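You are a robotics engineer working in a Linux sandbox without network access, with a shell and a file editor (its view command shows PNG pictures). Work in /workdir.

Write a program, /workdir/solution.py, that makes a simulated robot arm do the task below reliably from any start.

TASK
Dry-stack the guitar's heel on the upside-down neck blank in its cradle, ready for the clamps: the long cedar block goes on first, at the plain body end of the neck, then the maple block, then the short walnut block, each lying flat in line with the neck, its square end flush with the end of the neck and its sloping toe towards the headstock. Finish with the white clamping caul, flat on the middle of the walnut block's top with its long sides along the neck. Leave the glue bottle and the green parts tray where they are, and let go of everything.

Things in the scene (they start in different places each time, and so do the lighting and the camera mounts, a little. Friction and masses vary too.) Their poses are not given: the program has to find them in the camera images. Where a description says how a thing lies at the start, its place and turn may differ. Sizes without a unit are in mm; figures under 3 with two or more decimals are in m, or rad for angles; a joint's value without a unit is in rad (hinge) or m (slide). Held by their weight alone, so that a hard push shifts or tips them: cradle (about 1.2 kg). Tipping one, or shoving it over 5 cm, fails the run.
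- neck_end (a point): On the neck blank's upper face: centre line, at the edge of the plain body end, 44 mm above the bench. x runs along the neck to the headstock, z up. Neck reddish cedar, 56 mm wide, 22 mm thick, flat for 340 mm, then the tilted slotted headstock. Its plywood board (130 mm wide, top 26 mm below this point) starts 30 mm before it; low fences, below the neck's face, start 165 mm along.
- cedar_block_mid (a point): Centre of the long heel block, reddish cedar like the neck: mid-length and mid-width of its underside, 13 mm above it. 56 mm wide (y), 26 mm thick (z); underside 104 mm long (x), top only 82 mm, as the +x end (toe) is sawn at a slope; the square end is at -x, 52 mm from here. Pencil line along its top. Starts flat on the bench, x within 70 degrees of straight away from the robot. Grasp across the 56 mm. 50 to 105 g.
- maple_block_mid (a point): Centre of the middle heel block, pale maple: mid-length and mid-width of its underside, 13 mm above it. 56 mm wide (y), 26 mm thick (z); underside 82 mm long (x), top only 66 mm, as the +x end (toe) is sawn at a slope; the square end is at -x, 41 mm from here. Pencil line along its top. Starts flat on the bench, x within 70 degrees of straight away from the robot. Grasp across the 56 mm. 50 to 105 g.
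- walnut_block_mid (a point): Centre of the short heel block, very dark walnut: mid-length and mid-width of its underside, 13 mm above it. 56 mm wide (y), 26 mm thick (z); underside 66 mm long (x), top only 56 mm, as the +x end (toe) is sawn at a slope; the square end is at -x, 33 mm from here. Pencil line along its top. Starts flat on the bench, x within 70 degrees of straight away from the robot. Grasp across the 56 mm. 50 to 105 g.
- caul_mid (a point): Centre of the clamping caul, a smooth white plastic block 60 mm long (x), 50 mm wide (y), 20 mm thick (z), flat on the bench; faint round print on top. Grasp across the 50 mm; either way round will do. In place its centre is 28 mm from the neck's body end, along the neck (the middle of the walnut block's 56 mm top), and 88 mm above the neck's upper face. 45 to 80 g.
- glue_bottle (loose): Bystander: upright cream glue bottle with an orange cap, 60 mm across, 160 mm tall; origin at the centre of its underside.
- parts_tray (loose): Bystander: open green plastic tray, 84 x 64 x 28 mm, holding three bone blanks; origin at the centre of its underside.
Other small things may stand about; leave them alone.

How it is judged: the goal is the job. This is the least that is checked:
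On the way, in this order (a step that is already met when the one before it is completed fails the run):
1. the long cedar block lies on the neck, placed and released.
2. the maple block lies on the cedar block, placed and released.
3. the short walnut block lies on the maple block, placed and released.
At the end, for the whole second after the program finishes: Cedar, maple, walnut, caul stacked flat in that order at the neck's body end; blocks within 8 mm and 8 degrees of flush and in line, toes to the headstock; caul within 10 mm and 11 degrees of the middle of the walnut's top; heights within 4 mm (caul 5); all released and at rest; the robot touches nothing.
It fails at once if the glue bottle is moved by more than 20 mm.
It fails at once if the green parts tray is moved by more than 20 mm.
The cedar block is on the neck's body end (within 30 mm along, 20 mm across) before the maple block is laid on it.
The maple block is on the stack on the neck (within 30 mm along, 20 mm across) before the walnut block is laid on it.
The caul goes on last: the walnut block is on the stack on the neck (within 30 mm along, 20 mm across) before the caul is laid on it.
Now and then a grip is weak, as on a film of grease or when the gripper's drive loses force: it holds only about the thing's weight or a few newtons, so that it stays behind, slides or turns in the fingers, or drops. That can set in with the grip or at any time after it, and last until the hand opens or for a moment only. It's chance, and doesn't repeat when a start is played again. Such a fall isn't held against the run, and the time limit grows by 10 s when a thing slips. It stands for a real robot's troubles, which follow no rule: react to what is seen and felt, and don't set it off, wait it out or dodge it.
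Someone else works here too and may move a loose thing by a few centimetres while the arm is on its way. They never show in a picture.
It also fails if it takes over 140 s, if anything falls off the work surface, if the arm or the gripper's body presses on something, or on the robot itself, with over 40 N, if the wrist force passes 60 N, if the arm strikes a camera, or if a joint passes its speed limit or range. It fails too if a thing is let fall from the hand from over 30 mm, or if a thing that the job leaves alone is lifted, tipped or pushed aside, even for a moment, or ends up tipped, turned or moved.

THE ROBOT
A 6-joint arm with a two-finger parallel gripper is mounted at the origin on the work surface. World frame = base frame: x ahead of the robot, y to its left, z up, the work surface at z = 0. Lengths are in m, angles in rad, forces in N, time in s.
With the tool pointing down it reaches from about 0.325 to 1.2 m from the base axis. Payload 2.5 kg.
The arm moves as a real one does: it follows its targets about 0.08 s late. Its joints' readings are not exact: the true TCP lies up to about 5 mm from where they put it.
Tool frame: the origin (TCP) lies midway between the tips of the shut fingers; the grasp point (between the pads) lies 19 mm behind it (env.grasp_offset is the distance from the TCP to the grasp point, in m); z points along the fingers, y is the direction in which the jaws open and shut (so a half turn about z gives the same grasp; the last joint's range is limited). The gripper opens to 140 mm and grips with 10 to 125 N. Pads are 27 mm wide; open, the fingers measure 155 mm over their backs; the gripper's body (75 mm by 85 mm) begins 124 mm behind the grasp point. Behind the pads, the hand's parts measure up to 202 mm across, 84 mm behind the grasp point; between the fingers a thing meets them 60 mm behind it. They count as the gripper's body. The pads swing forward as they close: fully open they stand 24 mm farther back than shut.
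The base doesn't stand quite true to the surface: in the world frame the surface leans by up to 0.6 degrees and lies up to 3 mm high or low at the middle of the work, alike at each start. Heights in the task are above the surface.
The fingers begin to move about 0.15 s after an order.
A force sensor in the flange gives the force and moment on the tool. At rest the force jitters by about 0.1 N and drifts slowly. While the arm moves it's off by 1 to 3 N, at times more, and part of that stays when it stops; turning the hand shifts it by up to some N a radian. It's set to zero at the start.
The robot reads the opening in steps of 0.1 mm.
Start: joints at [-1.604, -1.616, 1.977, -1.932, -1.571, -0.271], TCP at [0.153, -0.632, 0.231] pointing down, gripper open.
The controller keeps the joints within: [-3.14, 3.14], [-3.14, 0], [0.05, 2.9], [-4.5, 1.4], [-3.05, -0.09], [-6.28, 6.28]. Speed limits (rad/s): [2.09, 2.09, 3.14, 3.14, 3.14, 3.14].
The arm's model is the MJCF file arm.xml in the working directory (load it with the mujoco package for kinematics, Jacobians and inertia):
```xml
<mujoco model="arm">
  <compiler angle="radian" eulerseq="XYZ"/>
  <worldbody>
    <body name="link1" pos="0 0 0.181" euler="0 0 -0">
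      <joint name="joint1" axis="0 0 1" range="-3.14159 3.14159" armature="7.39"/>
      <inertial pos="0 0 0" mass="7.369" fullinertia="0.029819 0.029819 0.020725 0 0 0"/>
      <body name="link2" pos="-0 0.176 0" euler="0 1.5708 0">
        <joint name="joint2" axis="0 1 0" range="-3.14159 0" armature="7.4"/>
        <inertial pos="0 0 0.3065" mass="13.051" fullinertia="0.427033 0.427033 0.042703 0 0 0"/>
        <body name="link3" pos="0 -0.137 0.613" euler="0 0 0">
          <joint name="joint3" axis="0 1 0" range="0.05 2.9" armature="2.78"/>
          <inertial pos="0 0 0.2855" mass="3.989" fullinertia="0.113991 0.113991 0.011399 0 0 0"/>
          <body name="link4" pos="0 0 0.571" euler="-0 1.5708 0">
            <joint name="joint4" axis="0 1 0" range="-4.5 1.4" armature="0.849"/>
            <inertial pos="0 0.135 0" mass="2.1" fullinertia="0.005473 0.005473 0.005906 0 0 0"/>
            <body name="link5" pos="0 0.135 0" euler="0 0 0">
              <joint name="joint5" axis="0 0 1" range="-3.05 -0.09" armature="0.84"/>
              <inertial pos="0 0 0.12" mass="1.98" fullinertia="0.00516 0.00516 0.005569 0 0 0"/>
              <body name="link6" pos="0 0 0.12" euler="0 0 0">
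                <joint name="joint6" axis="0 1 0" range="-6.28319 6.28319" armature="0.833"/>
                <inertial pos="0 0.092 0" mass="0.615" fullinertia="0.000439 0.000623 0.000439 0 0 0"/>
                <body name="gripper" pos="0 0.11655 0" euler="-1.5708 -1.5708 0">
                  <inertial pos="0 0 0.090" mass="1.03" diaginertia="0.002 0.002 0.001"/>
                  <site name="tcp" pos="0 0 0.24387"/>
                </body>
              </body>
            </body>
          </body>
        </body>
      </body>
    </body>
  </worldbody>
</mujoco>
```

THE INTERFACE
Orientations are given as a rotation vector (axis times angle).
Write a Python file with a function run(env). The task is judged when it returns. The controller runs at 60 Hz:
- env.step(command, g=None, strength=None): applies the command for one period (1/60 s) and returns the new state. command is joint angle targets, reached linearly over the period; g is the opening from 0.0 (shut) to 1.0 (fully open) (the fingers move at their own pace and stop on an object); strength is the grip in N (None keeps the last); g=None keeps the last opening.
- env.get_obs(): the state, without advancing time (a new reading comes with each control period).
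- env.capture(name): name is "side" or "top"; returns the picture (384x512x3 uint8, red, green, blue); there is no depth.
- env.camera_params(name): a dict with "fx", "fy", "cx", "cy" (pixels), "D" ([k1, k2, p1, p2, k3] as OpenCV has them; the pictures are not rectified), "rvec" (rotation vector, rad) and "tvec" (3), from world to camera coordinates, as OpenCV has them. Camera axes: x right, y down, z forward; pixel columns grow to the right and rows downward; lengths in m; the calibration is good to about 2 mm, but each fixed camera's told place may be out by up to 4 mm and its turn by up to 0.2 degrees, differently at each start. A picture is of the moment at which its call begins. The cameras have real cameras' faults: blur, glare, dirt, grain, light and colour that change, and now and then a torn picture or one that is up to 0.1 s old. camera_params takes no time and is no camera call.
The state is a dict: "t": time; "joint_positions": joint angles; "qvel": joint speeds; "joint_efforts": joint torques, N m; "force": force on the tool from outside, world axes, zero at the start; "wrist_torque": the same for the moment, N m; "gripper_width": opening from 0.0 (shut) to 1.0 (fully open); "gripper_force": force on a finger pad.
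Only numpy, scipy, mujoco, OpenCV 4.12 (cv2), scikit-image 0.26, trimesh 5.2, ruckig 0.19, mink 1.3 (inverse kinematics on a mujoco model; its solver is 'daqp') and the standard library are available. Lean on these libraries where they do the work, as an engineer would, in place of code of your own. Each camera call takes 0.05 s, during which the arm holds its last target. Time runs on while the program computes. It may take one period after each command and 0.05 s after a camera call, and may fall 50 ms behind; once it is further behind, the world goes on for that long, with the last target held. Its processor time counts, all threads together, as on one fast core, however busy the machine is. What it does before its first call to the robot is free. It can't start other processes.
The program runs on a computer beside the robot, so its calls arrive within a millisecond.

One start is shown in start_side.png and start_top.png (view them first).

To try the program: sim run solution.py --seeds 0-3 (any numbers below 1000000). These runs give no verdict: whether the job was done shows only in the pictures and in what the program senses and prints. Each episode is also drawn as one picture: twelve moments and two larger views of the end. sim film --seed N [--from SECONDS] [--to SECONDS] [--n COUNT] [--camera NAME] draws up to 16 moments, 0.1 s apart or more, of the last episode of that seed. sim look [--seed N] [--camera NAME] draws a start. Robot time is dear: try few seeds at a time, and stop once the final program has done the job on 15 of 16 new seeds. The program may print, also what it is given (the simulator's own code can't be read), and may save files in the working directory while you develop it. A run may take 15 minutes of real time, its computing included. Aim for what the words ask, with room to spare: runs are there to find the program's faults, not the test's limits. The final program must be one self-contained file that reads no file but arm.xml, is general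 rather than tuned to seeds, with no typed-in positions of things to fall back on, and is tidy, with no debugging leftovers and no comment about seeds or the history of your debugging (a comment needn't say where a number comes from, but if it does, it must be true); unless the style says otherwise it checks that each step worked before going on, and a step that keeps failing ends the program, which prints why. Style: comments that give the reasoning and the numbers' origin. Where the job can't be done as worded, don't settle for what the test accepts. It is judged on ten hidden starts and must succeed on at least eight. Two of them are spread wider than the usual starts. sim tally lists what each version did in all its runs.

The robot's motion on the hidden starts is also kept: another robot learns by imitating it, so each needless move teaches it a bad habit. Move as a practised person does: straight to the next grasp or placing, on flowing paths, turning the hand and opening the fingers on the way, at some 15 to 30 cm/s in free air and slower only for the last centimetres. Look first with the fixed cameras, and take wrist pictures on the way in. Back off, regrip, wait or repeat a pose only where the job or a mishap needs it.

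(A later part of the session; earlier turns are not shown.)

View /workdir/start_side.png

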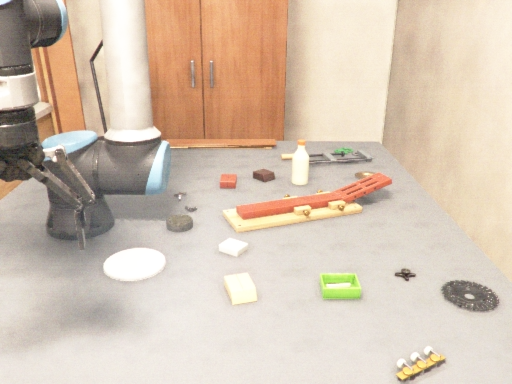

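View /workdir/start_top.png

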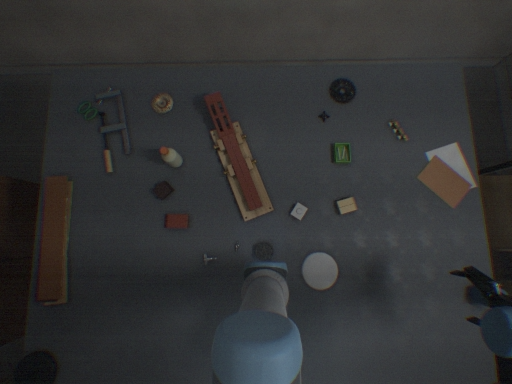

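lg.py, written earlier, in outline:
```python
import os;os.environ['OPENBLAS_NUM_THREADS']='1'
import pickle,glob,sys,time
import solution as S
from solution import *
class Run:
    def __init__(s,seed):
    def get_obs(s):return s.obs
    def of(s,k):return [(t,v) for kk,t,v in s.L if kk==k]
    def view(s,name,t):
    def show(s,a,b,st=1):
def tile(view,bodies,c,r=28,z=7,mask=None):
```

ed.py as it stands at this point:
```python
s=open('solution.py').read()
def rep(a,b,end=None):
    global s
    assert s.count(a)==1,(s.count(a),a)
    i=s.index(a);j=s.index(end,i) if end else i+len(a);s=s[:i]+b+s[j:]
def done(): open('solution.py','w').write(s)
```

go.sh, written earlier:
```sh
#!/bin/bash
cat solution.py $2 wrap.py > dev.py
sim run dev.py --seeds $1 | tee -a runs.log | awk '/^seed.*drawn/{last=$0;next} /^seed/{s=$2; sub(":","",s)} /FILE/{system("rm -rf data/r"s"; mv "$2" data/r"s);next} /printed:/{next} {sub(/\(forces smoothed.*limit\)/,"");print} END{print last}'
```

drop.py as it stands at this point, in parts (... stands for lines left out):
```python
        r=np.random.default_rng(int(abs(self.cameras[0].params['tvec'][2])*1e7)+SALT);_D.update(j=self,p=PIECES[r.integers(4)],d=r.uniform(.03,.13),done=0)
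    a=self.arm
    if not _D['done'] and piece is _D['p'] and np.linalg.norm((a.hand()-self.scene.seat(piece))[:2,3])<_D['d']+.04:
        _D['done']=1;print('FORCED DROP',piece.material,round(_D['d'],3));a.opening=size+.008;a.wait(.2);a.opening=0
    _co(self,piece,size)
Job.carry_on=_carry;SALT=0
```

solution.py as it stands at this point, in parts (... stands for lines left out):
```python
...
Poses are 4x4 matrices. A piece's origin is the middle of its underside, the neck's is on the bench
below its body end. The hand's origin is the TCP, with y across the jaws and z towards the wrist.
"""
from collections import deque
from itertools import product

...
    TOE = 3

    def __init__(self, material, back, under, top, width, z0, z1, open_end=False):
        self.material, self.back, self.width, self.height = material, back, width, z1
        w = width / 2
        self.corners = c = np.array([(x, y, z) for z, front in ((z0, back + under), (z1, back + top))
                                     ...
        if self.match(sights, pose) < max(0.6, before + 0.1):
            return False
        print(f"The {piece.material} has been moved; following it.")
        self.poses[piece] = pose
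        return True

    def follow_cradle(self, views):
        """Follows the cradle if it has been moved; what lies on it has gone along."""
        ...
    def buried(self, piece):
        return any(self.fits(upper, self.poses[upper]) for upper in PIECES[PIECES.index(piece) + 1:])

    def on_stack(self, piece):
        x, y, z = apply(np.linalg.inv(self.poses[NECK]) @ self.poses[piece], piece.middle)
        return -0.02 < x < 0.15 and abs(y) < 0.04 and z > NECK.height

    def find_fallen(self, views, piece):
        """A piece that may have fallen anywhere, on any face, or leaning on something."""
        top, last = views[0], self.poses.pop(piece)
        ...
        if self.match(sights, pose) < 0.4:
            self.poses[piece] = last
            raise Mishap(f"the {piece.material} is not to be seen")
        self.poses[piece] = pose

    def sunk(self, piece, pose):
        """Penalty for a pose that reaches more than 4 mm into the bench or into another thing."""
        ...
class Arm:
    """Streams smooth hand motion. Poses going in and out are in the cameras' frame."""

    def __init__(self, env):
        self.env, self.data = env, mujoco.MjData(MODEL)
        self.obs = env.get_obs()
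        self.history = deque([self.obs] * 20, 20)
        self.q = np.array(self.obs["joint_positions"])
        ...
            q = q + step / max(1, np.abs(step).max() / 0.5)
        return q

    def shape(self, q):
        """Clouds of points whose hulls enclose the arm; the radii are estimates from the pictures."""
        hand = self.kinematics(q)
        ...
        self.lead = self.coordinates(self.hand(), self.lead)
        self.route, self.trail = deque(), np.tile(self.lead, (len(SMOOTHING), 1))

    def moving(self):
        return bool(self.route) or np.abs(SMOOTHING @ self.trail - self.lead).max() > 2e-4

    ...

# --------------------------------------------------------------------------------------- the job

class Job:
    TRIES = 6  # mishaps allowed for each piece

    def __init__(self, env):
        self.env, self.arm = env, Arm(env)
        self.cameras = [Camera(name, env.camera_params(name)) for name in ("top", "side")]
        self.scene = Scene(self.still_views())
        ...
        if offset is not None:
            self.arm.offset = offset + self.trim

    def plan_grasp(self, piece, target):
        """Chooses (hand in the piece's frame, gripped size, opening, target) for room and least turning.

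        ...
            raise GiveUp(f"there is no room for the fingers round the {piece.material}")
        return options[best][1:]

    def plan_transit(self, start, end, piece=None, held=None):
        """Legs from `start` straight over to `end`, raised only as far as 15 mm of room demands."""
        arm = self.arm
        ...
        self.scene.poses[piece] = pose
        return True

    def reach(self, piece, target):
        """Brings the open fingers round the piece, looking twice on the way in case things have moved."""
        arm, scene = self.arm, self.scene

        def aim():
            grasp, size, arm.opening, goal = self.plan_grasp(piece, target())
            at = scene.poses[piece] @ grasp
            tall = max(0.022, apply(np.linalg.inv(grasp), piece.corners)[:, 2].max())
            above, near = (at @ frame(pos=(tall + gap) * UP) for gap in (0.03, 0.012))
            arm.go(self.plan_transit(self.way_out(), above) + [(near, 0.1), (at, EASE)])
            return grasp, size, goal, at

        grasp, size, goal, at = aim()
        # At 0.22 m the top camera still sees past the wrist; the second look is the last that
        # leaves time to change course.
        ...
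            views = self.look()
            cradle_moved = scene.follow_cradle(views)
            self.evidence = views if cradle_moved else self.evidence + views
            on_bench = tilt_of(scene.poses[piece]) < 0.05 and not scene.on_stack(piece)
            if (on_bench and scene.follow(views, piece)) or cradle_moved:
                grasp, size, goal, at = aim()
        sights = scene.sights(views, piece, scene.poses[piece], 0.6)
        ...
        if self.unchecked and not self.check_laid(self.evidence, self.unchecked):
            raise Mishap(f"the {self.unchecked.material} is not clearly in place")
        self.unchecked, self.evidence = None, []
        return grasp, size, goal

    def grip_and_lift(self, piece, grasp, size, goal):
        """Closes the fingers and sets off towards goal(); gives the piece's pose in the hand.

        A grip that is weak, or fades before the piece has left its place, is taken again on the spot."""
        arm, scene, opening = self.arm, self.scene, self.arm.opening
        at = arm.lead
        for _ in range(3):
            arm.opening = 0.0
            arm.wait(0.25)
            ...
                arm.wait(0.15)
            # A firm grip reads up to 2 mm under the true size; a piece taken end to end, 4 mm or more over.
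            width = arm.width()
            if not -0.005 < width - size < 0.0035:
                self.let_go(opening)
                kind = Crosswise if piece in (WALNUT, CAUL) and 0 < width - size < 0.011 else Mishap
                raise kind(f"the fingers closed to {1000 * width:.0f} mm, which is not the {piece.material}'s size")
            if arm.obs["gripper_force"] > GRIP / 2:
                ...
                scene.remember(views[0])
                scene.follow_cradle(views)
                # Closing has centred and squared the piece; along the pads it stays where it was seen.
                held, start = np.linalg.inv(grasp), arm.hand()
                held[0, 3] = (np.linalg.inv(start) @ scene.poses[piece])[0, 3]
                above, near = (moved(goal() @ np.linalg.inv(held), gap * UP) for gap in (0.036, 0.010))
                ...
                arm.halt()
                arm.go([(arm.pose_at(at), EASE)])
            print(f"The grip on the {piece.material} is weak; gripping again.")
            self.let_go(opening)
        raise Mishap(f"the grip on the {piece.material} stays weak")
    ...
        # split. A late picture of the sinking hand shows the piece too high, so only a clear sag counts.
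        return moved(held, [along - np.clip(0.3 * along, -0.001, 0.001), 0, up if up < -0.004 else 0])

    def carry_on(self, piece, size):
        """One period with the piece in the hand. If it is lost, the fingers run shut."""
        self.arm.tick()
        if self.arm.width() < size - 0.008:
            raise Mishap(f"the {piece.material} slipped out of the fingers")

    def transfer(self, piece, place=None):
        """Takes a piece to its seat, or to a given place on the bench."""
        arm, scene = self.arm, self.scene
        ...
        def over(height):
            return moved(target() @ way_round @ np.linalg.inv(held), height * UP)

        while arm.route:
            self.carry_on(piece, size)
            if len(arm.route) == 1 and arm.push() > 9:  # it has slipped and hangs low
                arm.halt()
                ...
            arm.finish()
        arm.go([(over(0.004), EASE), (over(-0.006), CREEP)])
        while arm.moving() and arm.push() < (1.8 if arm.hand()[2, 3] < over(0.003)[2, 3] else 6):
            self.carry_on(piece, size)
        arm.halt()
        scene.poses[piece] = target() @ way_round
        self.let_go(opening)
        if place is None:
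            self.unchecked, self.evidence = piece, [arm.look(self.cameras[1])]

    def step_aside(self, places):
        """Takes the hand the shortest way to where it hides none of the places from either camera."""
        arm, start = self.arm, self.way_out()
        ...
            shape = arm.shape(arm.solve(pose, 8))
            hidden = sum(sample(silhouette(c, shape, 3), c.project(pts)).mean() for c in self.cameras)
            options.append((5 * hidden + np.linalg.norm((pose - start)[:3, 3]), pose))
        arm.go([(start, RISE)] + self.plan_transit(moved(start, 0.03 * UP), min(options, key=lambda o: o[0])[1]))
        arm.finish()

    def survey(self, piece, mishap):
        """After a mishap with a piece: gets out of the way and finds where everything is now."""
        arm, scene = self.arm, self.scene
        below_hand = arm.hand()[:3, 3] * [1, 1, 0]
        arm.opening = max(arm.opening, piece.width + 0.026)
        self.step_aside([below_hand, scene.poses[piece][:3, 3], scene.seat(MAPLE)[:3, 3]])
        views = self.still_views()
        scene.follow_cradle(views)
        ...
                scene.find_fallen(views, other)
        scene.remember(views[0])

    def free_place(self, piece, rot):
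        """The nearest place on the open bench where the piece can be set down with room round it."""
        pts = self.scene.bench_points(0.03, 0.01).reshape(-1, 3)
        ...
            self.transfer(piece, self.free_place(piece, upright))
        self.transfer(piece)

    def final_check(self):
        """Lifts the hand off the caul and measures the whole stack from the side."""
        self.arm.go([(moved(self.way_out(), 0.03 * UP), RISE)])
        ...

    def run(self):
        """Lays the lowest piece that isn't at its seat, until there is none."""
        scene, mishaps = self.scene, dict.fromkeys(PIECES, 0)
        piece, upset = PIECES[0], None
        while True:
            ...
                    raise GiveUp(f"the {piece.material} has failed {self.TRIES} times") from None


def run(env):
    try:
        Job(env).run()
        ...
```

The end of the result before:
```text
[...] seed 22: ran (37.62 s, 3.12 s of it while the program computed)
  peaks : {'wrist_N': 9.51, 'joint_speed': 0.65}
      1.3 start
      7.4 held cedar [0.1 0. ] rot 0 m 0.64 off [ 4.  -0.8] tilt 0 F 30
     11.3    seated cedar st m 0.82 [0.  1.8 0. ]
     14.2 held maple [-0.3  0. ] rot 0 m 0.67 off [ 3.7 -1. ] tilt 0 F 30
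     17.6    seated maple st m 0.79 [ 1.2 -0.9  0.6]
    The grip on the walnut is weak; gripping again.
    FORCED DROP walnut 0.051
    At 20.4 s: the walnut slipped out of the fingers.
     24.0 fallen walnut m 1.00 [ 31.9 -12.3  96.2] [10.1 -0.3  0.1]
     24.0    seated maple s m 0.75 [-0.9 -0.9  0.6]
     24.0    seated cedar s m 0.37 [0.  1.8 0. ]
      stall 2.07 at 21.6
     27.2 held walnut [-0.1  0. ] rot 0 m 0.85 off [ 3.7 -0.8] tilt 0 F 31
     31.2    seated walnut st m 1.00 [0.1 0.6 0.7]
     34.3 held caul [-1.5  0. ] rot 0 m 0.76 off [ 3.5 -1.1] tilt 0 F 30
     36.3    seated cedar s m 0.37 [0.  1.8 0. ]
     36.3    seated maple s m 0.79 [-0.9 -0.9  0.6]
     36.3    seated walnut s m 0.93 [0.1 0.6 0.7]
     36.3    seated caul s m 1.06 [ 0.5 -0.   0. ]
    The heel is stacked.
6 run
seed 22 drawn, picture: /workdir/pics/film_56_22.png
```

```bash
cd /workdir; cat > a8.py <<'E'
from lg import *
rows=[]
for s,t in ((19,17),(20,24),(21,16)):
    R=Run(s);n=R.init['poses']['neck']
    rows.append([tile(R.view(c,t),[],apply(n,np.r_[.04,0,.03]),r=80,z=4) for c in ('top','side')])
save(list(zip(*rows)))
R=Run(19)
for t,(q,g,o) in R.of('step')[-300::15]: R.arm.obs=o;print(round(t,1),o['joint_positions'],R.arm.coordinates(R.arm.hand(),np.zeros(6))*[1e3,1e3,1e3,57,57,57],o['force'])
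Run(18).show(11.7,12.2,2)
E
python a8.py
```

View /workdir/v.png

View /workdir/pics/film_56_19.png

```text
17.9 [ 0.1 -2.1  2.3 -1.8 -1.6  0.5] [362.7 199.5 207.7 -22.2  -0.1   0.3] [-1.9  0.8  0.1]
18.2 [-0.  -2.   2.3 -1.8 -1.5  0.4] [376.3 174.4 193.9 -22.7   4.1   0.3] [-0.3  1.2 -1.5]
18.5 [-0.2 -1.8  2.3 -1.7 -1.5  0.2] [415.6 101.1 153.4 -24.3  16.1   0.3] [-2.3  0.5  0.3]
18.8 [-0.3 -1.6  2.2 -1.7 -1.5  0.1] [445.3  45.9 122.9 -25.6  25.2   0.4] [-0.7  1.1 -0.4]
19.0 [-0.4 -1.4  2.1 -1.6 -1.5  0. ] [475.   -9.6  92.2 -26.8  34.3   0.4] [ 1.2 -0.4 -1.5]
19.4 [-0.5 -1.2  1.9 -1.5 -1.6  0. ] [502.6 -66.6  54.4 -28.1  44.    0.4] [ 0.7 -1.2 -0.5]
19.6 [-0.5 -1.2  1.9 -1.5 -1.6  0. ] [493.9 -64.5  40.2 -28.2  44.7   0.4] [-0.3  0.3  0.6]
19.9 [-0.5 -1.2  2.  -1.5 -1.6  0. ] [486.2 -60.2  31.3 -28.2  44.6   0.4] [ 0.2 -0.4  1. ]
20.1 [-0.5 -1.2  2.  -1.6 -1.6  0. ] [478.4 -55.9  22.4 -28.2  44.6   0.4] [ 0.3  0.5 -0.2]
20.4 [-0.5 -1.2  2.  -1.6 -1.6  0. ] [470.8 -51.7  13.7 -28.2  44.7   0.4] [-0.6  1.1  0.8]
20.6 [-0.5 -1.2  2.  -1.6 -1.6  0. ] [467.2 -49.7   9.6 -28.2  44.7   0.4] [-0.5  0.4 -0.2]
21.0 [-0.5 -1.2  2.  -1.6 -1.6  0. ] [467.1 -49.7  10.6 -28.2  44.7   0.4] [-0.2  0.1 -1.5]
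21.2 [-0.5 -1.3  2.  -1.5 -1.6  0. ] [467.2 -50.1  36.8 -28.2  44.2   0.4] [-0.4  0.5 -0.8]
21.5 [-0.5 -1.4  2.1 -1.6 -1.6 -0. ] [469.  -56.2  56.4 -28.2  36.9   0.4] [-0.1 -0.6 -1.7]
21.7 [-0.5 -1.5  2.2 -1.8 -1.6 -0. ] [471.  -65.2  59.5 -28.2  25.5   0.4] [-0.2 -0.5 -1. ]
22.0 [-0.5 -1.6  2.3 -2.  -1.6 -0. ] [473.3 -74.4  62.3 -28.3  14.1   0.4] [ 0.1 -1.1  0. ]
22.2 [-0.5 -1.7  2.4 -2.2 -1.6 -0.1] [475.6 -83.6  65.2 -28.3   2.7   0.4] [-0.6  0.6 -1.3]
22.5 [-0.6 -1.8  2.5 -2.4 -1.6 -0.1] [477.8 -92.8  68.  -28.3  -8.7   0.4] [-0.2  0.2 -0.7]
22.7 [-0.6 -1.9  2.7 -2.7 -1.5 -0.1] [ 480.1 -102.    70.9  -28.4  -20.1    0.4] [-0.   0.  -1.9]
23.0 [-0.7 -1.9  2.8 -3.  -1.5 -0.1] [ 482.5 -111.2   73.7  -28.4  -31.5    0.4] [-0.6  1.4 -0.2]
11.733 [504.8  20.1 100.8] [ 0.8 -2.3  1.4] 0 63.9 0.0
11.767 [504.5  14.6 101.4] [ 0.9 -2.4  1.4] 0 64.0 0.0
11.8 [504.2  10.1 101.4] [-0.1 -2.1  0.1] 0 64.0 0.0
11.833 [504.    6.8 101.1] [-0.4 -2.8  0.6] 0 64.0 0.0
11.867 [503.8   4.6 100.2] [-0.2 -2.5  0.7] 0 61.7 0.0
11.9 [503.7   3.3  99.1] [-0.3 -2.3 -0.2] 0 54.1 0.0
11.933 [503.6   2.6  97.6] [-0.4 -1.6 -0.6] 0 45.8 0.0
11.967 [503.5   2.4  96. ] [-0.3 -2.2  0.3] 82 37.5 0.0
12.0 [503.4   2.3  94.4] [-0.3 -1.5  0.1] 82 29.2 0.0
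12.033 [503.8   2.1  93.4] [-8.2  4.4 58.5] 82 21.6 29.1
12.067 [505.1   1.5  93.6] [ -4.4 -24.5  27.3] 82 13.1 12.1
12.1 [505.6   1.4  93.7] [-4.  -1.4 33.1] 82 10.9 17.2
12.133 [505.5   1.6  93.9] [ 2.  -2.8 12.3] 82 18.5 6.2
12.167 [504.5   1.9  94.3] [ 0.3 -1.6 -2.6] 82 26.9 0.0
```

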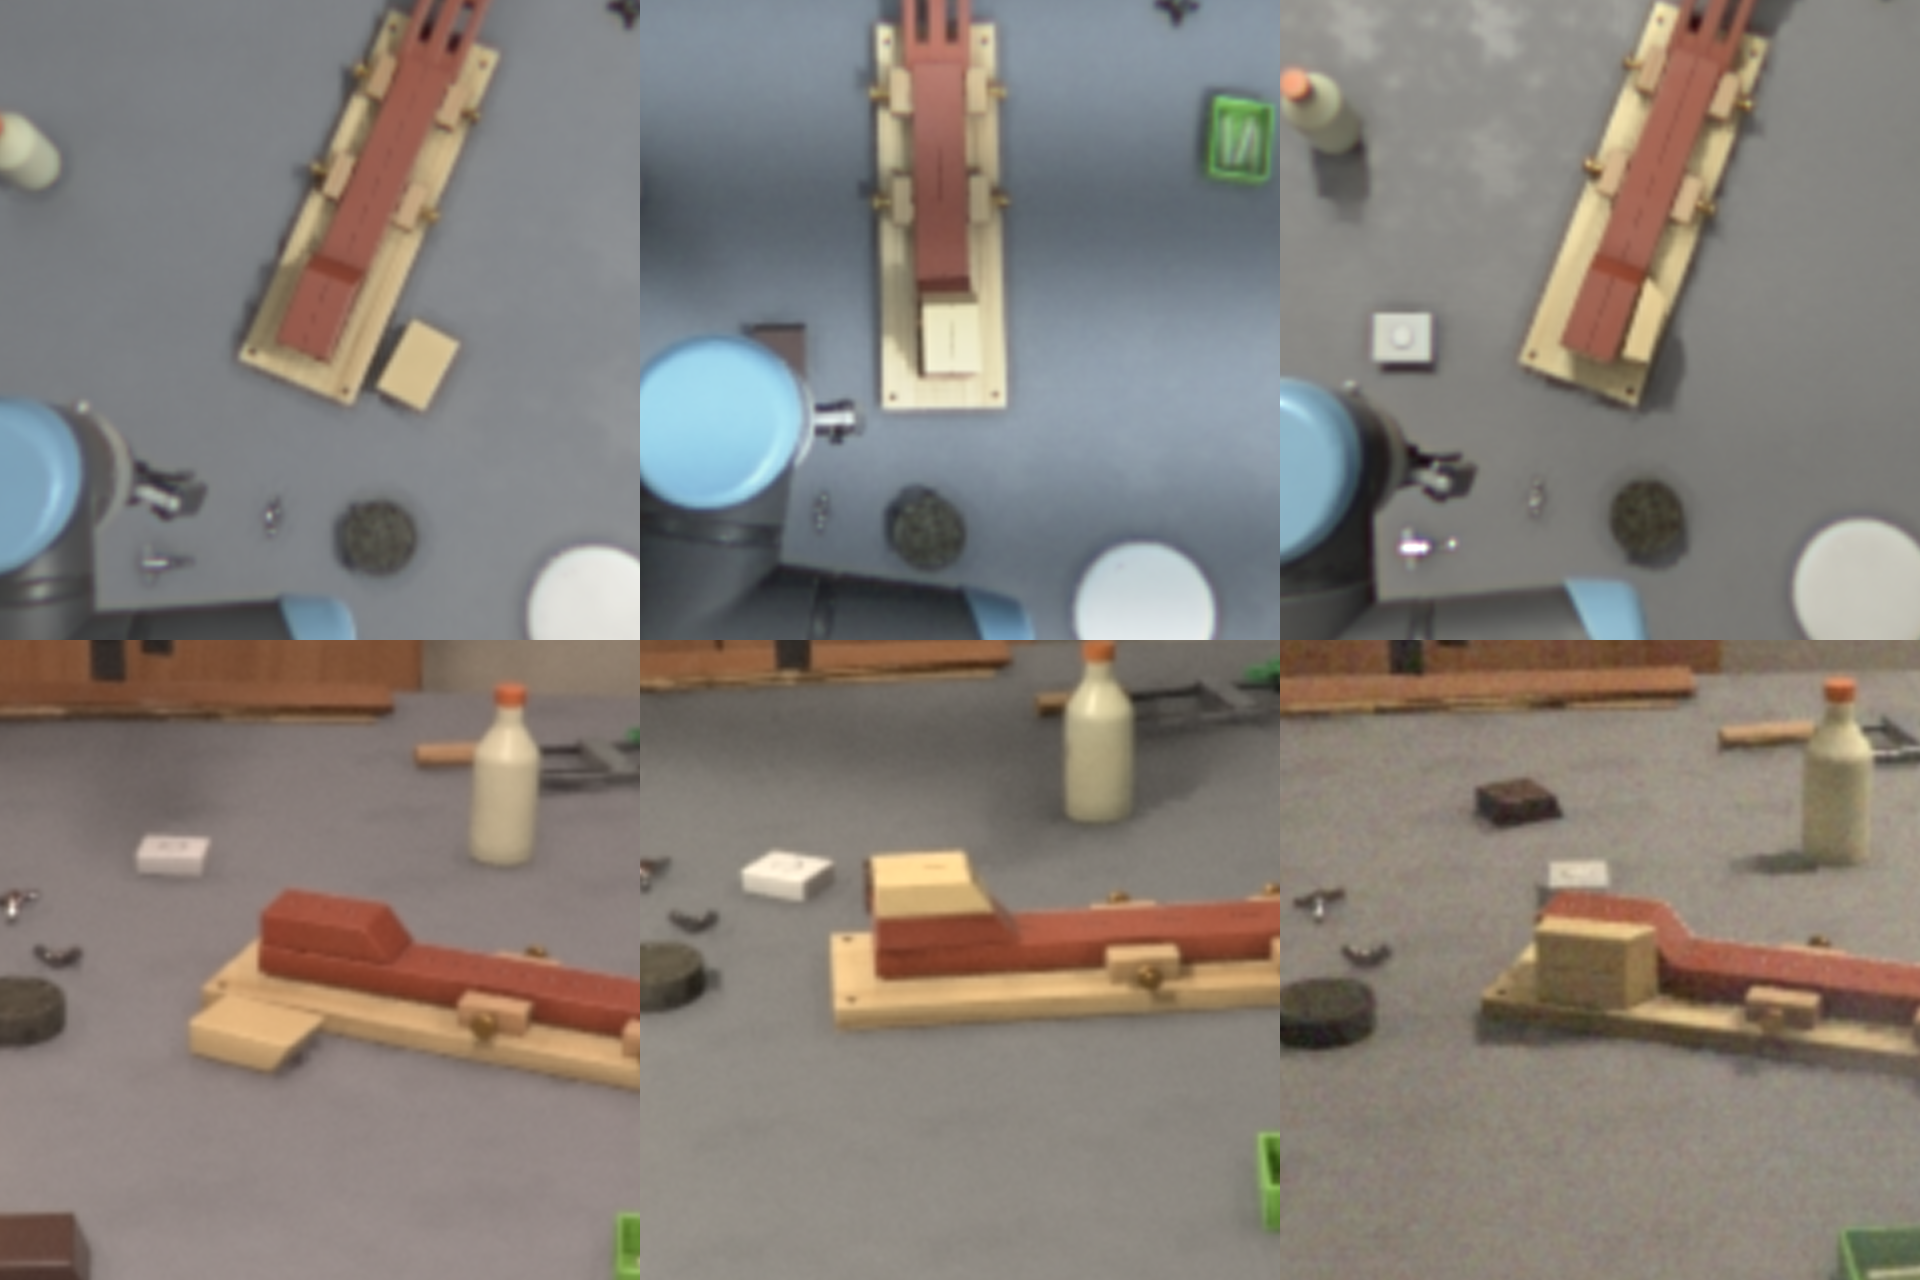

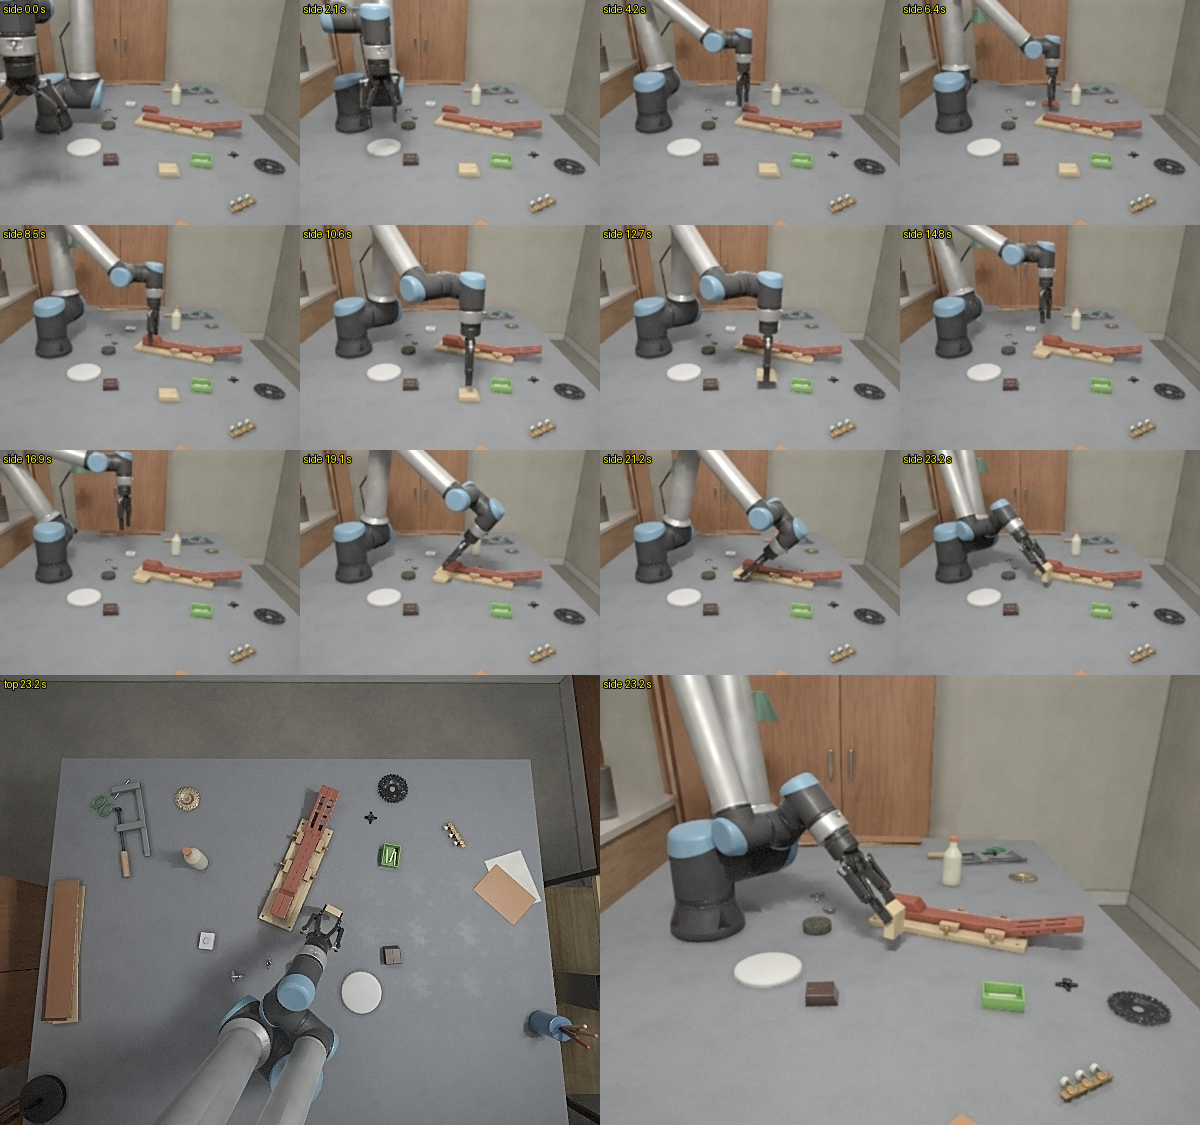

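```bash
cd /workdir; python - <<'E'
from ed import *
import ed
rep("from collections import deque","from collections import deque, namedtuple")
rep("self.material, self.back, self.width, self.height = material, back, width, z1","self.material, self.under, self.top, self.width, self.height = material, under, top, width, z1")
rep("    def on_stack(",'''    def on_cradle(self, piece):
        x, y, z = apply(np.linalg.inv(self.poses[NECK]) @ self.poses[piece], piece.middle)
        return x > -0.04 and abs(y) < 0.075 and z > BOARD.height

''',"    def find_fallen")
ed.s=ed.s.replace("on_stack(","on_cradle(")
rep("    def shape(self, q):",'''    def can_reach(self, pose):
        """Whether the arm gets there without folding into itself or bringing its wrist near the bench."""
        q = self.solve(pose, 10)
        arrived = np.allclose(moved(self.kinematics(q), self.offset), pose, atol=0.01)
        # The elbow stands at 2.74 when the upright hand is on the bench at its stated inner reach.
        return arrived and q[2] < 2.74 and -2.7 < q[4] < -0.45 and self.data.xpos[4, 2] > 0.14

    def shape(self, q):''')
rep("    def moving(self):",'''    def stop_sinking(self):
        """Ends a descent at once, and lets the rest of the motion run out smoothly."""
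        height = self.hand()[2, 3]
        if SMOOTHING @ self.trail[:, 2] < height:
            self.trail[:, 2] = self.lead[2] = height

    def moving(self):''')
rep("class Job:\n","""# The hand in the piece's frame; the size between the pads and the least reading that still means
# "held"; the opening on the way in; and where the piece goes, relative to its nominal target.
Grasp = namedtuple("Grasp", "pose size least opening way_round")


class Job:
    TRIES = 7  # for each piece; righting a fallen one takes up to three
""","\n    def __init__(self, env):\n        self.env, self.arm")
rep("    def plan_grasp(",'''    def plan_grasp(self, piece, places=None):
        """The grasp with the most room and the least turning, or None. The piece goes to its seat, or
        to any one of some places on the bench.

        Upright across the width is the rule. Leaning the hand, gripping off the middle and opening
        less get it past close neighbours; steep leans and the other two axes are for fallen pieces."""
        pose, seat, options, clouds = self.scene.poses[piece], self.scene.seat(piece), [], []
        goals = places or ([seat, seat @ frame(turn(np.pi * UP))] if piece is CAUL else [seat])
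        jaws = [(np.eye(3), piece.middle, piece.width, piece.width, 0)]
        if places:  # end to end, one pad meets the sloping toe, which makes that the last choice
            jaws += [(turn(np.pi / 2 * ALONG), piece.middle, piece.height, piece.height, 0),
                     (turn(np.pi / 2 * UP), piece.middle * UP, piece.under, piece.top, 3)]
        leans = [turn(a * ACROSS) @ turn(flip * UP) for a in np.radians(range(-180, 180, 15)) for flip in (0, np.pi)]
        for goal, (axes, centre, size, least, effort), lean in product(goals, jaws, leans):
            rot = axes @ lean
            ends = [p[:3, :3] @ rot for p in (pose, goal)]
            if min(end[2, 2] for end in ends) < np.cos(np.radians(52)):
                continue
            turns = wrap(np.diff([self.arm.lead[3], *map(yaw_of, ends)]))
            if np.abs(self.arm.lead[3] + np.cumsum(turns)).max() > 4.5:  # the last joint's range, less the base's turn
                continue
            effort += 0.1 * np.abs(turns).sum() + 2 * sum(map(tilt_of, ends))
            # The fingertips go as deep as leaves their lowest corner 4 mm above the piece's lowest.
            depth = 0.02
            for p, end in zip((pose, goal), ends):
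                below = -((piece.corners - centre) @ p[2, :3]).min()
                depth = min(depth, (below - 0.004 - np.abs(end[2, :2]) @ [0.0135, size / 2 + 0.02]) / end[2, 2])
            for shift, spare in product((0, -0.008, 0.008), (0.013, 0.010, 0.007)):
                sideways = ALONG if size == piece.width else rot[:, 0]
                hand = frame(rot, centre + shift * sideways - (depth + pad_setback(size)) * rot[:, 2])
                grasp = Grasp(hand, size, least - 0.006, size + 2 * spare, np.linalg.inv(goals[0]) @ goal)
                options.append((effort + 40 * abs(shift) + ((0.013 - spare) / 0.004) ** 2, grasp, goal))
                clouds.append(apply(pose @ hand, hand_points(grasp.opening)[:, :, 1::2].reshape(-1, 3)))
        if options:
            gaps = self.scene.clearance(np.array(clouds), piece).min(1)
            for k in np.argsort([option[0] for option in options] + ((0.010 - gaps).clip(0) / 0.004) ** 2):
                _, grasp, goal = options[k]
                # The hand's outline is generous, so an overlap of 3 mm with it is at worst a graze.
                if gaps[k] > -0.003 and all(self.arm.can_reach(p @ grasp.pose) for p in (pose, goal)):
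                    return grasp
        return None

''',"    def plan_transit")
rep("    def reach(self, piece, target):","    def reach(self, piece, places):")
rep("            grasp, size, arm.opening, goal =",'''            grasp = self.plan_grasp(piece, places)
            if grasp is None:
                raise Mishap(f"there is no longer room to grip the {piece.material}")
            at, arm.opening = scene.poses[piece] @ grasp.pose, grasp.opening
            tall = max(0.022, apply(np.linalg.inv(grasp.pose), piece.corners)[:, 2].max())
            above, near = (at @ frame(pos=(tall + gap) * UP) for gap in (0.03, 0.012))
            arm.go(self.plan_transit(self.way_out(), above) + [(near, 2 * EASE), (at, EASE)])
            return grasp, at

''',"        grasp, size, goal, at = aim()\n        # At")
ed.s=ed.s.replace("grasp, size, goal, at = aim()","grasp, at = aim()").replace("return grasp, size, goal\n","return grasp\n")
rep("            on_bench = tilt_of","            if (not scene.on_cradle(piece) and scene.follow(views, piece)) or cradle_moved:\n","                grasp, at = aim()")
rep("def grip_and_lift(self, piece, grasp, size, goal):","def grip_and_lift(self, piece, grasp, goal):")
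rep("""        arm, scene, opening = self.arm, self.scene, self.arm.opening
        at = arm.lead
""","        arm, scene, at = self.arm, self.scene, self.arm.lead\n")
ed.s=ed.s.replace("self.let_go(opening)","self.let_go(grasp.opening)").replace("self.carry_on(piece, size)","self.carry_on(piece, grasp)")
rep("if not -0.005 < width - size < 0.0035:","if not grasp.least < width < grasp.size + 0.0035:")
rep("0 < width - size < 0.011","0 < width - piece.width < 0.011")
rep("held, start = np.linalg.inv(grasp),","held, start = np.linalg.inv(grasp.pose),")
rep("def carry_on(self, piece, size):","def carry_on(self, piece, grasp):")
rep("        if self.arm.width() < size - 0.008:\n","        if self.arm.width() < grasp.least:\n            self.arm.stop_sinking()  # or the fingertips would come down on it\n")
rep("    def transfer(",'''    def transfer(self, piece, places=None):
        """Takes a piece to its seat, or to one of some places on the bench."""
        arm, scene = self.arm, self.scene

        def goal():
            return (places[0] if places else scene.seat(piece)) @ grasp.way_round

        def over(height):
            return moved(goal() @ np.linalg.inv(held), height * UP)

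        grasp = self.reach(piece, places)
        held = self.grip_and_lift(piece, grasp, goal)
''',"        while arm.route:\n            self.carry_on")
rep("        scene.poses[piece] = target() @ way_round",'''        scene.poses[piece] = goal()
        self.let_go(grasp.size + 0.026)
        if not places:
''',"            self.unchecked, self.evidence = piece")
rep("    def step_aside(",'''    def step_aside(self, places, reach):
        """Takes the hand the shortest way to where the arm hides nothing within `reach` of the places."""
        arm, start = self.arm, self.way_out()
        pts = np.concatenate([place + grid(reach, reach / 3) for place in places])
        pts, options = pts[np.hypot(*pts[:, :2].T) > 0.33], []
        for radius, bearing in product((0.45, 0.6), np.arange(-1.3, 1.31, 0.2)):
            pose = lying(radius * np.cos(bearing), radius * np.sin(bearing), yaw_of(start), 0.21)
            shape = arm.shape(arm.solve(pose, 10))
            hidden = [sample(silhouette(camera, shape, 3), camera.project(pts)).mean() for camera in self.cameras]
            options.append((np.dot(hidden, (10, 3)) + np.linalg.norm((pose - start)[:3, 3]), pose))
''',"        arm.go([(start, RISE)]")
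rep("def survey(self, piece, mishap):","def survey(self, piece, mishap, reach):")
rep("scene.seat(MAPLE)[:3, 3]])","scene.seat(MAPLE)[:3, 3]], reach)")
rep("    def free_place(",'''    def free_places(self, piece, rest):
        """Poses on one face at the nearest roomy place on the bench, turned by quarter turns."""
        pts = self.scene.bench_points(0.03, 0.01).reshape(-1, 3)
        radius = np.hypot(*pts[:, :2].T)
        pts = pts[(radius > 0.5) & (radius < 0.75) & (np.abs(pts[:, 1]) < np.minimum(0.5, 1.2 * pts[:, 0]))]
        room = self.scene.clearance(pts[:, None] + grid(0.06, 0.03), piece).clip(None, 0.03).min(1)
        # A leaning hand needs more room from the tall things.
        apart = sum(np.linalg.norm((pts - tall[:3, 3])[:, :2], axis=1).clip(None, 0.25)
                    for tall in (self.scene.bottle, self.scene.seat(MAPLE)))
        x, y, _ = pts[np.argmin(np.linalg.norm(pts - self.scene.poses[piece][:3, 3], axis=1) - 30 * room - 5 * apart)]
        # A piece on its end is gripped with the hand leaning over a broad face. That must not be
        # towards the base, where the arm would fold up.
        quarters = (1, 3) if rest is ON_END else range(4)
        return [resting(piece, turn((np.arctan2(y, x) + k * np.pi / 2) * UP) @ rest, (x, y)) for k in quarters]

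    def set_aside(self, piece):
        """Puts a piece on the open bench, as near to right side up as one grip allows.

        One grip gives about a quarter turn, so from its back the way leads over its square end."""
        for rest in RESTS:
            places = self.free_places(piece, rest)
            if self.plan_grasp(piece, places):
                print(f"Setting the {piece.material} down on the bench first.")
                return self.transfer(piece, places)
        raise GiveUp(f"the {piece.material} lies where the fingers cannot get at it")

    def lay(self, piece):
        """Takes a piece to its seat or one step towards that, after clearing the cradle of later ones."""
        for upper in reversed(PIECES[PIECES.index(piece) + 1:]):
            if self.scene.on_cradle(upper):
                self.set_aside(upper)
        if self.plan_grasp(piece):
            self.transfer(piece)
        else:
            self.set_aside(piece)

''',"    def final_check")
rep("        scene, mishaps = self.scene",'''        scene, tries = self.scene, dict.fromkeys(PIECES, 0)
        piece, upset = PIECES[0], None
        while True:
            try:
                if upset:  # a piece tumbles 15 cm or so; if trouble persists, the look widens
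                    self.survey(piece, upset, 0.15 if tries[piece] < 2 else 0.3)
                waiting = [p for p in PIECES if not scene.fits(p, scene.poses[p])]
                if not waiting:
                    if not upset:
                        self.final_check()
                    return
                piece, upset = waiting[0], None
                self.lay(piece)
            except Mishap as mishap:
                print(f"At {self.arm.obs['t']:.1f} s: {mishap}.")
                upset = mishap
            tries[piece] += 1
            if tries[piece] >= self.TRIES and (upset or not scene.fits(piece, scene.poses[piece])):
                raise GiveUp(f"the {piece.material} is not safely in place after {self.TRIES} tries")


''',"def run(env):")
rep("""        self.poses[piece] = pose

    def sunk""","""        self.poses[piece] = pose

    def sunk""")
done()
E
sed -i 's/a.opening=size+.008/a.opening=size.size+.008/' drop.py; ./go.sh 18-21 drop.py | grep -v seated
```

```text
seed 18: ran (87.23 s, 27.8 s of it while the program computed)
  peaks : {'wrist_N': 12.23, 'joint_speed': 0.38}; upsets: ['cradle was moved 35 mm at 3.1 s']
      1.0 start
    The cradle has been moved; following it.
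      stall 0.05 at 3.1
    The cradle has been moved; following it.
      6.5 held cedar [0.7 0. ] rot 0 m 0.67 off [0.3 1.9] tilt 0 F 30
    FORCED DROP maple 0.037
    At 11.9 s: the maple slipped out of the fingers.
     16.1 fallen maple m 0.71 [282.4 555.6  26.2] [146.6   0.1 179.7]
    Setting the maple down on the bench first.
      stall 2.22 at 13.7
    At 22.0 s: the fingers closed to 0 mm, which is not the maple's size.
     27.2 fallen maple m 0.76 [289.4 572.8  26.2] [ -72.5    0.1 -179.7]
     29.4 fallen cedar m 0.51 [224.9  -2.4  44.3] [163.    0.2  -0.3]
      stall 4.09 at 25.1
    At 33.6 s: the fingers closed to 0 mm, which is not the cedar's size.
     38.9 fallen maple m 0.62 [267.9 537.   96.2] [ -67.1    0.1 -179.7]
     41.2 fallen cedar m 0.59 [156.6  -1.5  44.3] [154.8   0.2  -0.3]
      stall 4.73 at 36.2
    At 44.9 s: the fingers closed to 0 mm, which is not the cedar's size.
     49.8 fallen maple m 0.68 [268.4 538.4  96.2] [ -59.9    0.  -179.7]
     52.2 fallen cedar m 0.64 [155.9  -1.9  44.3] [155.3   0.2  -0.3]
      stall 4.66 at 47.3
    At 55.8 s: the fingers closed to 0 mm, which is not the cedar's size.
     60.8 fallen maple m 0.67 [268.5 538.6  96.2] [ -59.3    0.  -179.7]
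     63.0 fallen cedar m 0.63 [157.   -1.8  44.3] [154.8   0.2  -0.3]
      stall 4.50 at 58.2
    At 66.6 s: the fingers closed to 0 mm, which is not the cedar's size.
     71.1 fallen maple m 0.68 [285.7 562.5  44.2] [ -90.4    0.2 -179.7]
     72.0 fallen cedar m 0.64 [157.2  -1.9  44.3] [154.8   0.2  -0.3]
      stall 2.72 at 69.0
    At 75.6 s: the fingers closed to 0 mm, which is not the cedar's size.
     80.0 fallen maple m 0.68 [268.6 538.1  96.2] [ -63.1    0.1 -179.7]
     82.3 fallen cedar m 0.64 [155.9  -1.9  44.3] [155.3   0.2  -0.3]
      stall 4.04 at 78.0
    At 85.9 s: the fingers closed to 0 mm, which is not the cedar's size.
    Stopped: the cedar is not safely in place after 7 tries.
seed 19: ran (48.56 s, 3.34 s of it while the program computed)
  peaks : {'wrist_N': 19.73, 'joint_speed': 0.52}
      1.0 start
      7.6 held cedar [0.6 0. ] rot 0 m 1.01 off [4.3 0.8] tilt 0 F 30
    FORCED DROP maple 0.076
    At 14.3 s: the maple slipped out of the fingers.
     18.4 fallen maple m 1.11 [  38.  -119.8   26.2] [ -38.3   -0.1 -179.7]
    Setting the maple down on the bench first.
      stall 2.56 at 15.5
     24.6 held maple [-1.  0.] rot 0 m 1.05 off [6.2 1.3] tilt 45 F 30
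     32.4 held maple [-3.  0.] rot 0 m 0.90 off [6.2 1.3] tilt 45 F 30
     39.1 held walnut [-3.2  0. ] rot 0 m 1.06 off [4.  0.5] tilt 0 F 30
     45.3 held caul [-0.7  0. ] rot 0 m 1.42 off [4.1 0.6] tilt 0 F 30
    The heel is stacked.
seed 20: ran (43.58 s, 2.89 s of it while the program computed)
  peaks : {'wrist_N': 10.91, 'joint_speed': 0.51}; upsets: ['cradle was moved 26 mm at 4.7 s']
      0.9 start
      6.2 held cedar [-2.2  0. ] rot 0 m 0.76 off [2.7 1. ] tilt 0 F 30
    The cradle has been moved; following it.
      stall 0.05 at 6.2
     13.8 held maple [-1.3  0. ] rot 0 m 0.79 off [2.6 1.1] tilt 0 F 31
    FORCED DROP walnut 0.064
    At 20.8 s: the walnut slipped out of the fingers.
     25.1 fallen walnut m 0.76 [ 28.  183.9   0.2] [ 6.8 -0.3  0.1]
      stall 2.14 at 22.7
     29.0 held maple [-0.4  0. ] rot 0 m 0.86 off [2.4 0.9] tilt 0 F 31
     34.4 held walnut [0.7 0. ] rot 0 m 0.96 off [2.2 1.3] tilt 0 F 30
     40.3 held caul [2.3 0. ] rot 0 m 1.51 off [2.9 0.9] tilt 0 F 30
    The heel is stacked.
seed 21: ran (52.96 s, 3.21 s of it while the program computed)
  peaks : {'wrist_N': 14.31, 'joint_speed': 0.69}
      0.9 start
      6.5 held cedar [0.8 0. ] rot 0 m 0.47 off [4.6 3.2] tilt 0 F 30
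    FORCED DROP maple 0.082
    At 12.4 s: the maple slipped out of the fingers.
     16.5 fallen maple m 1.08 [  53.2 -104.5   26.2] [ -22.3   -0.1 -179.7]
    Setting the maple down on the bench first.
      stall 2.47 at 13.9
     21.3 held maple [-3.8  0. ] rot 0 m 0.82 off [6.  3.3] tilt 0 F 31
    Setting the maple down on the bench first.
     28.8 held maple [-1.  0.] rot 0 m 0.65 off [6.  3.3] tilt 45 F 30
      stall 0.05 at 30.3
     36.6 held maple [-3.6 -4.3] rot 0 m 0.72 off [6.  3.3] tilt 45 F 30
     43.2 held walnut [-1.4  0. ] rot 0 m 0.73 off [5.  3.3] tilt 0 F 30
     49.7 held caul [2.1 0. ] rot 0 m 0.58 off [4.1 3.3] tilt 0 F 30
    The heel is stacked.
4 run
seed 21 drawn, picture: /workdir/pics/film_60_21.png
```

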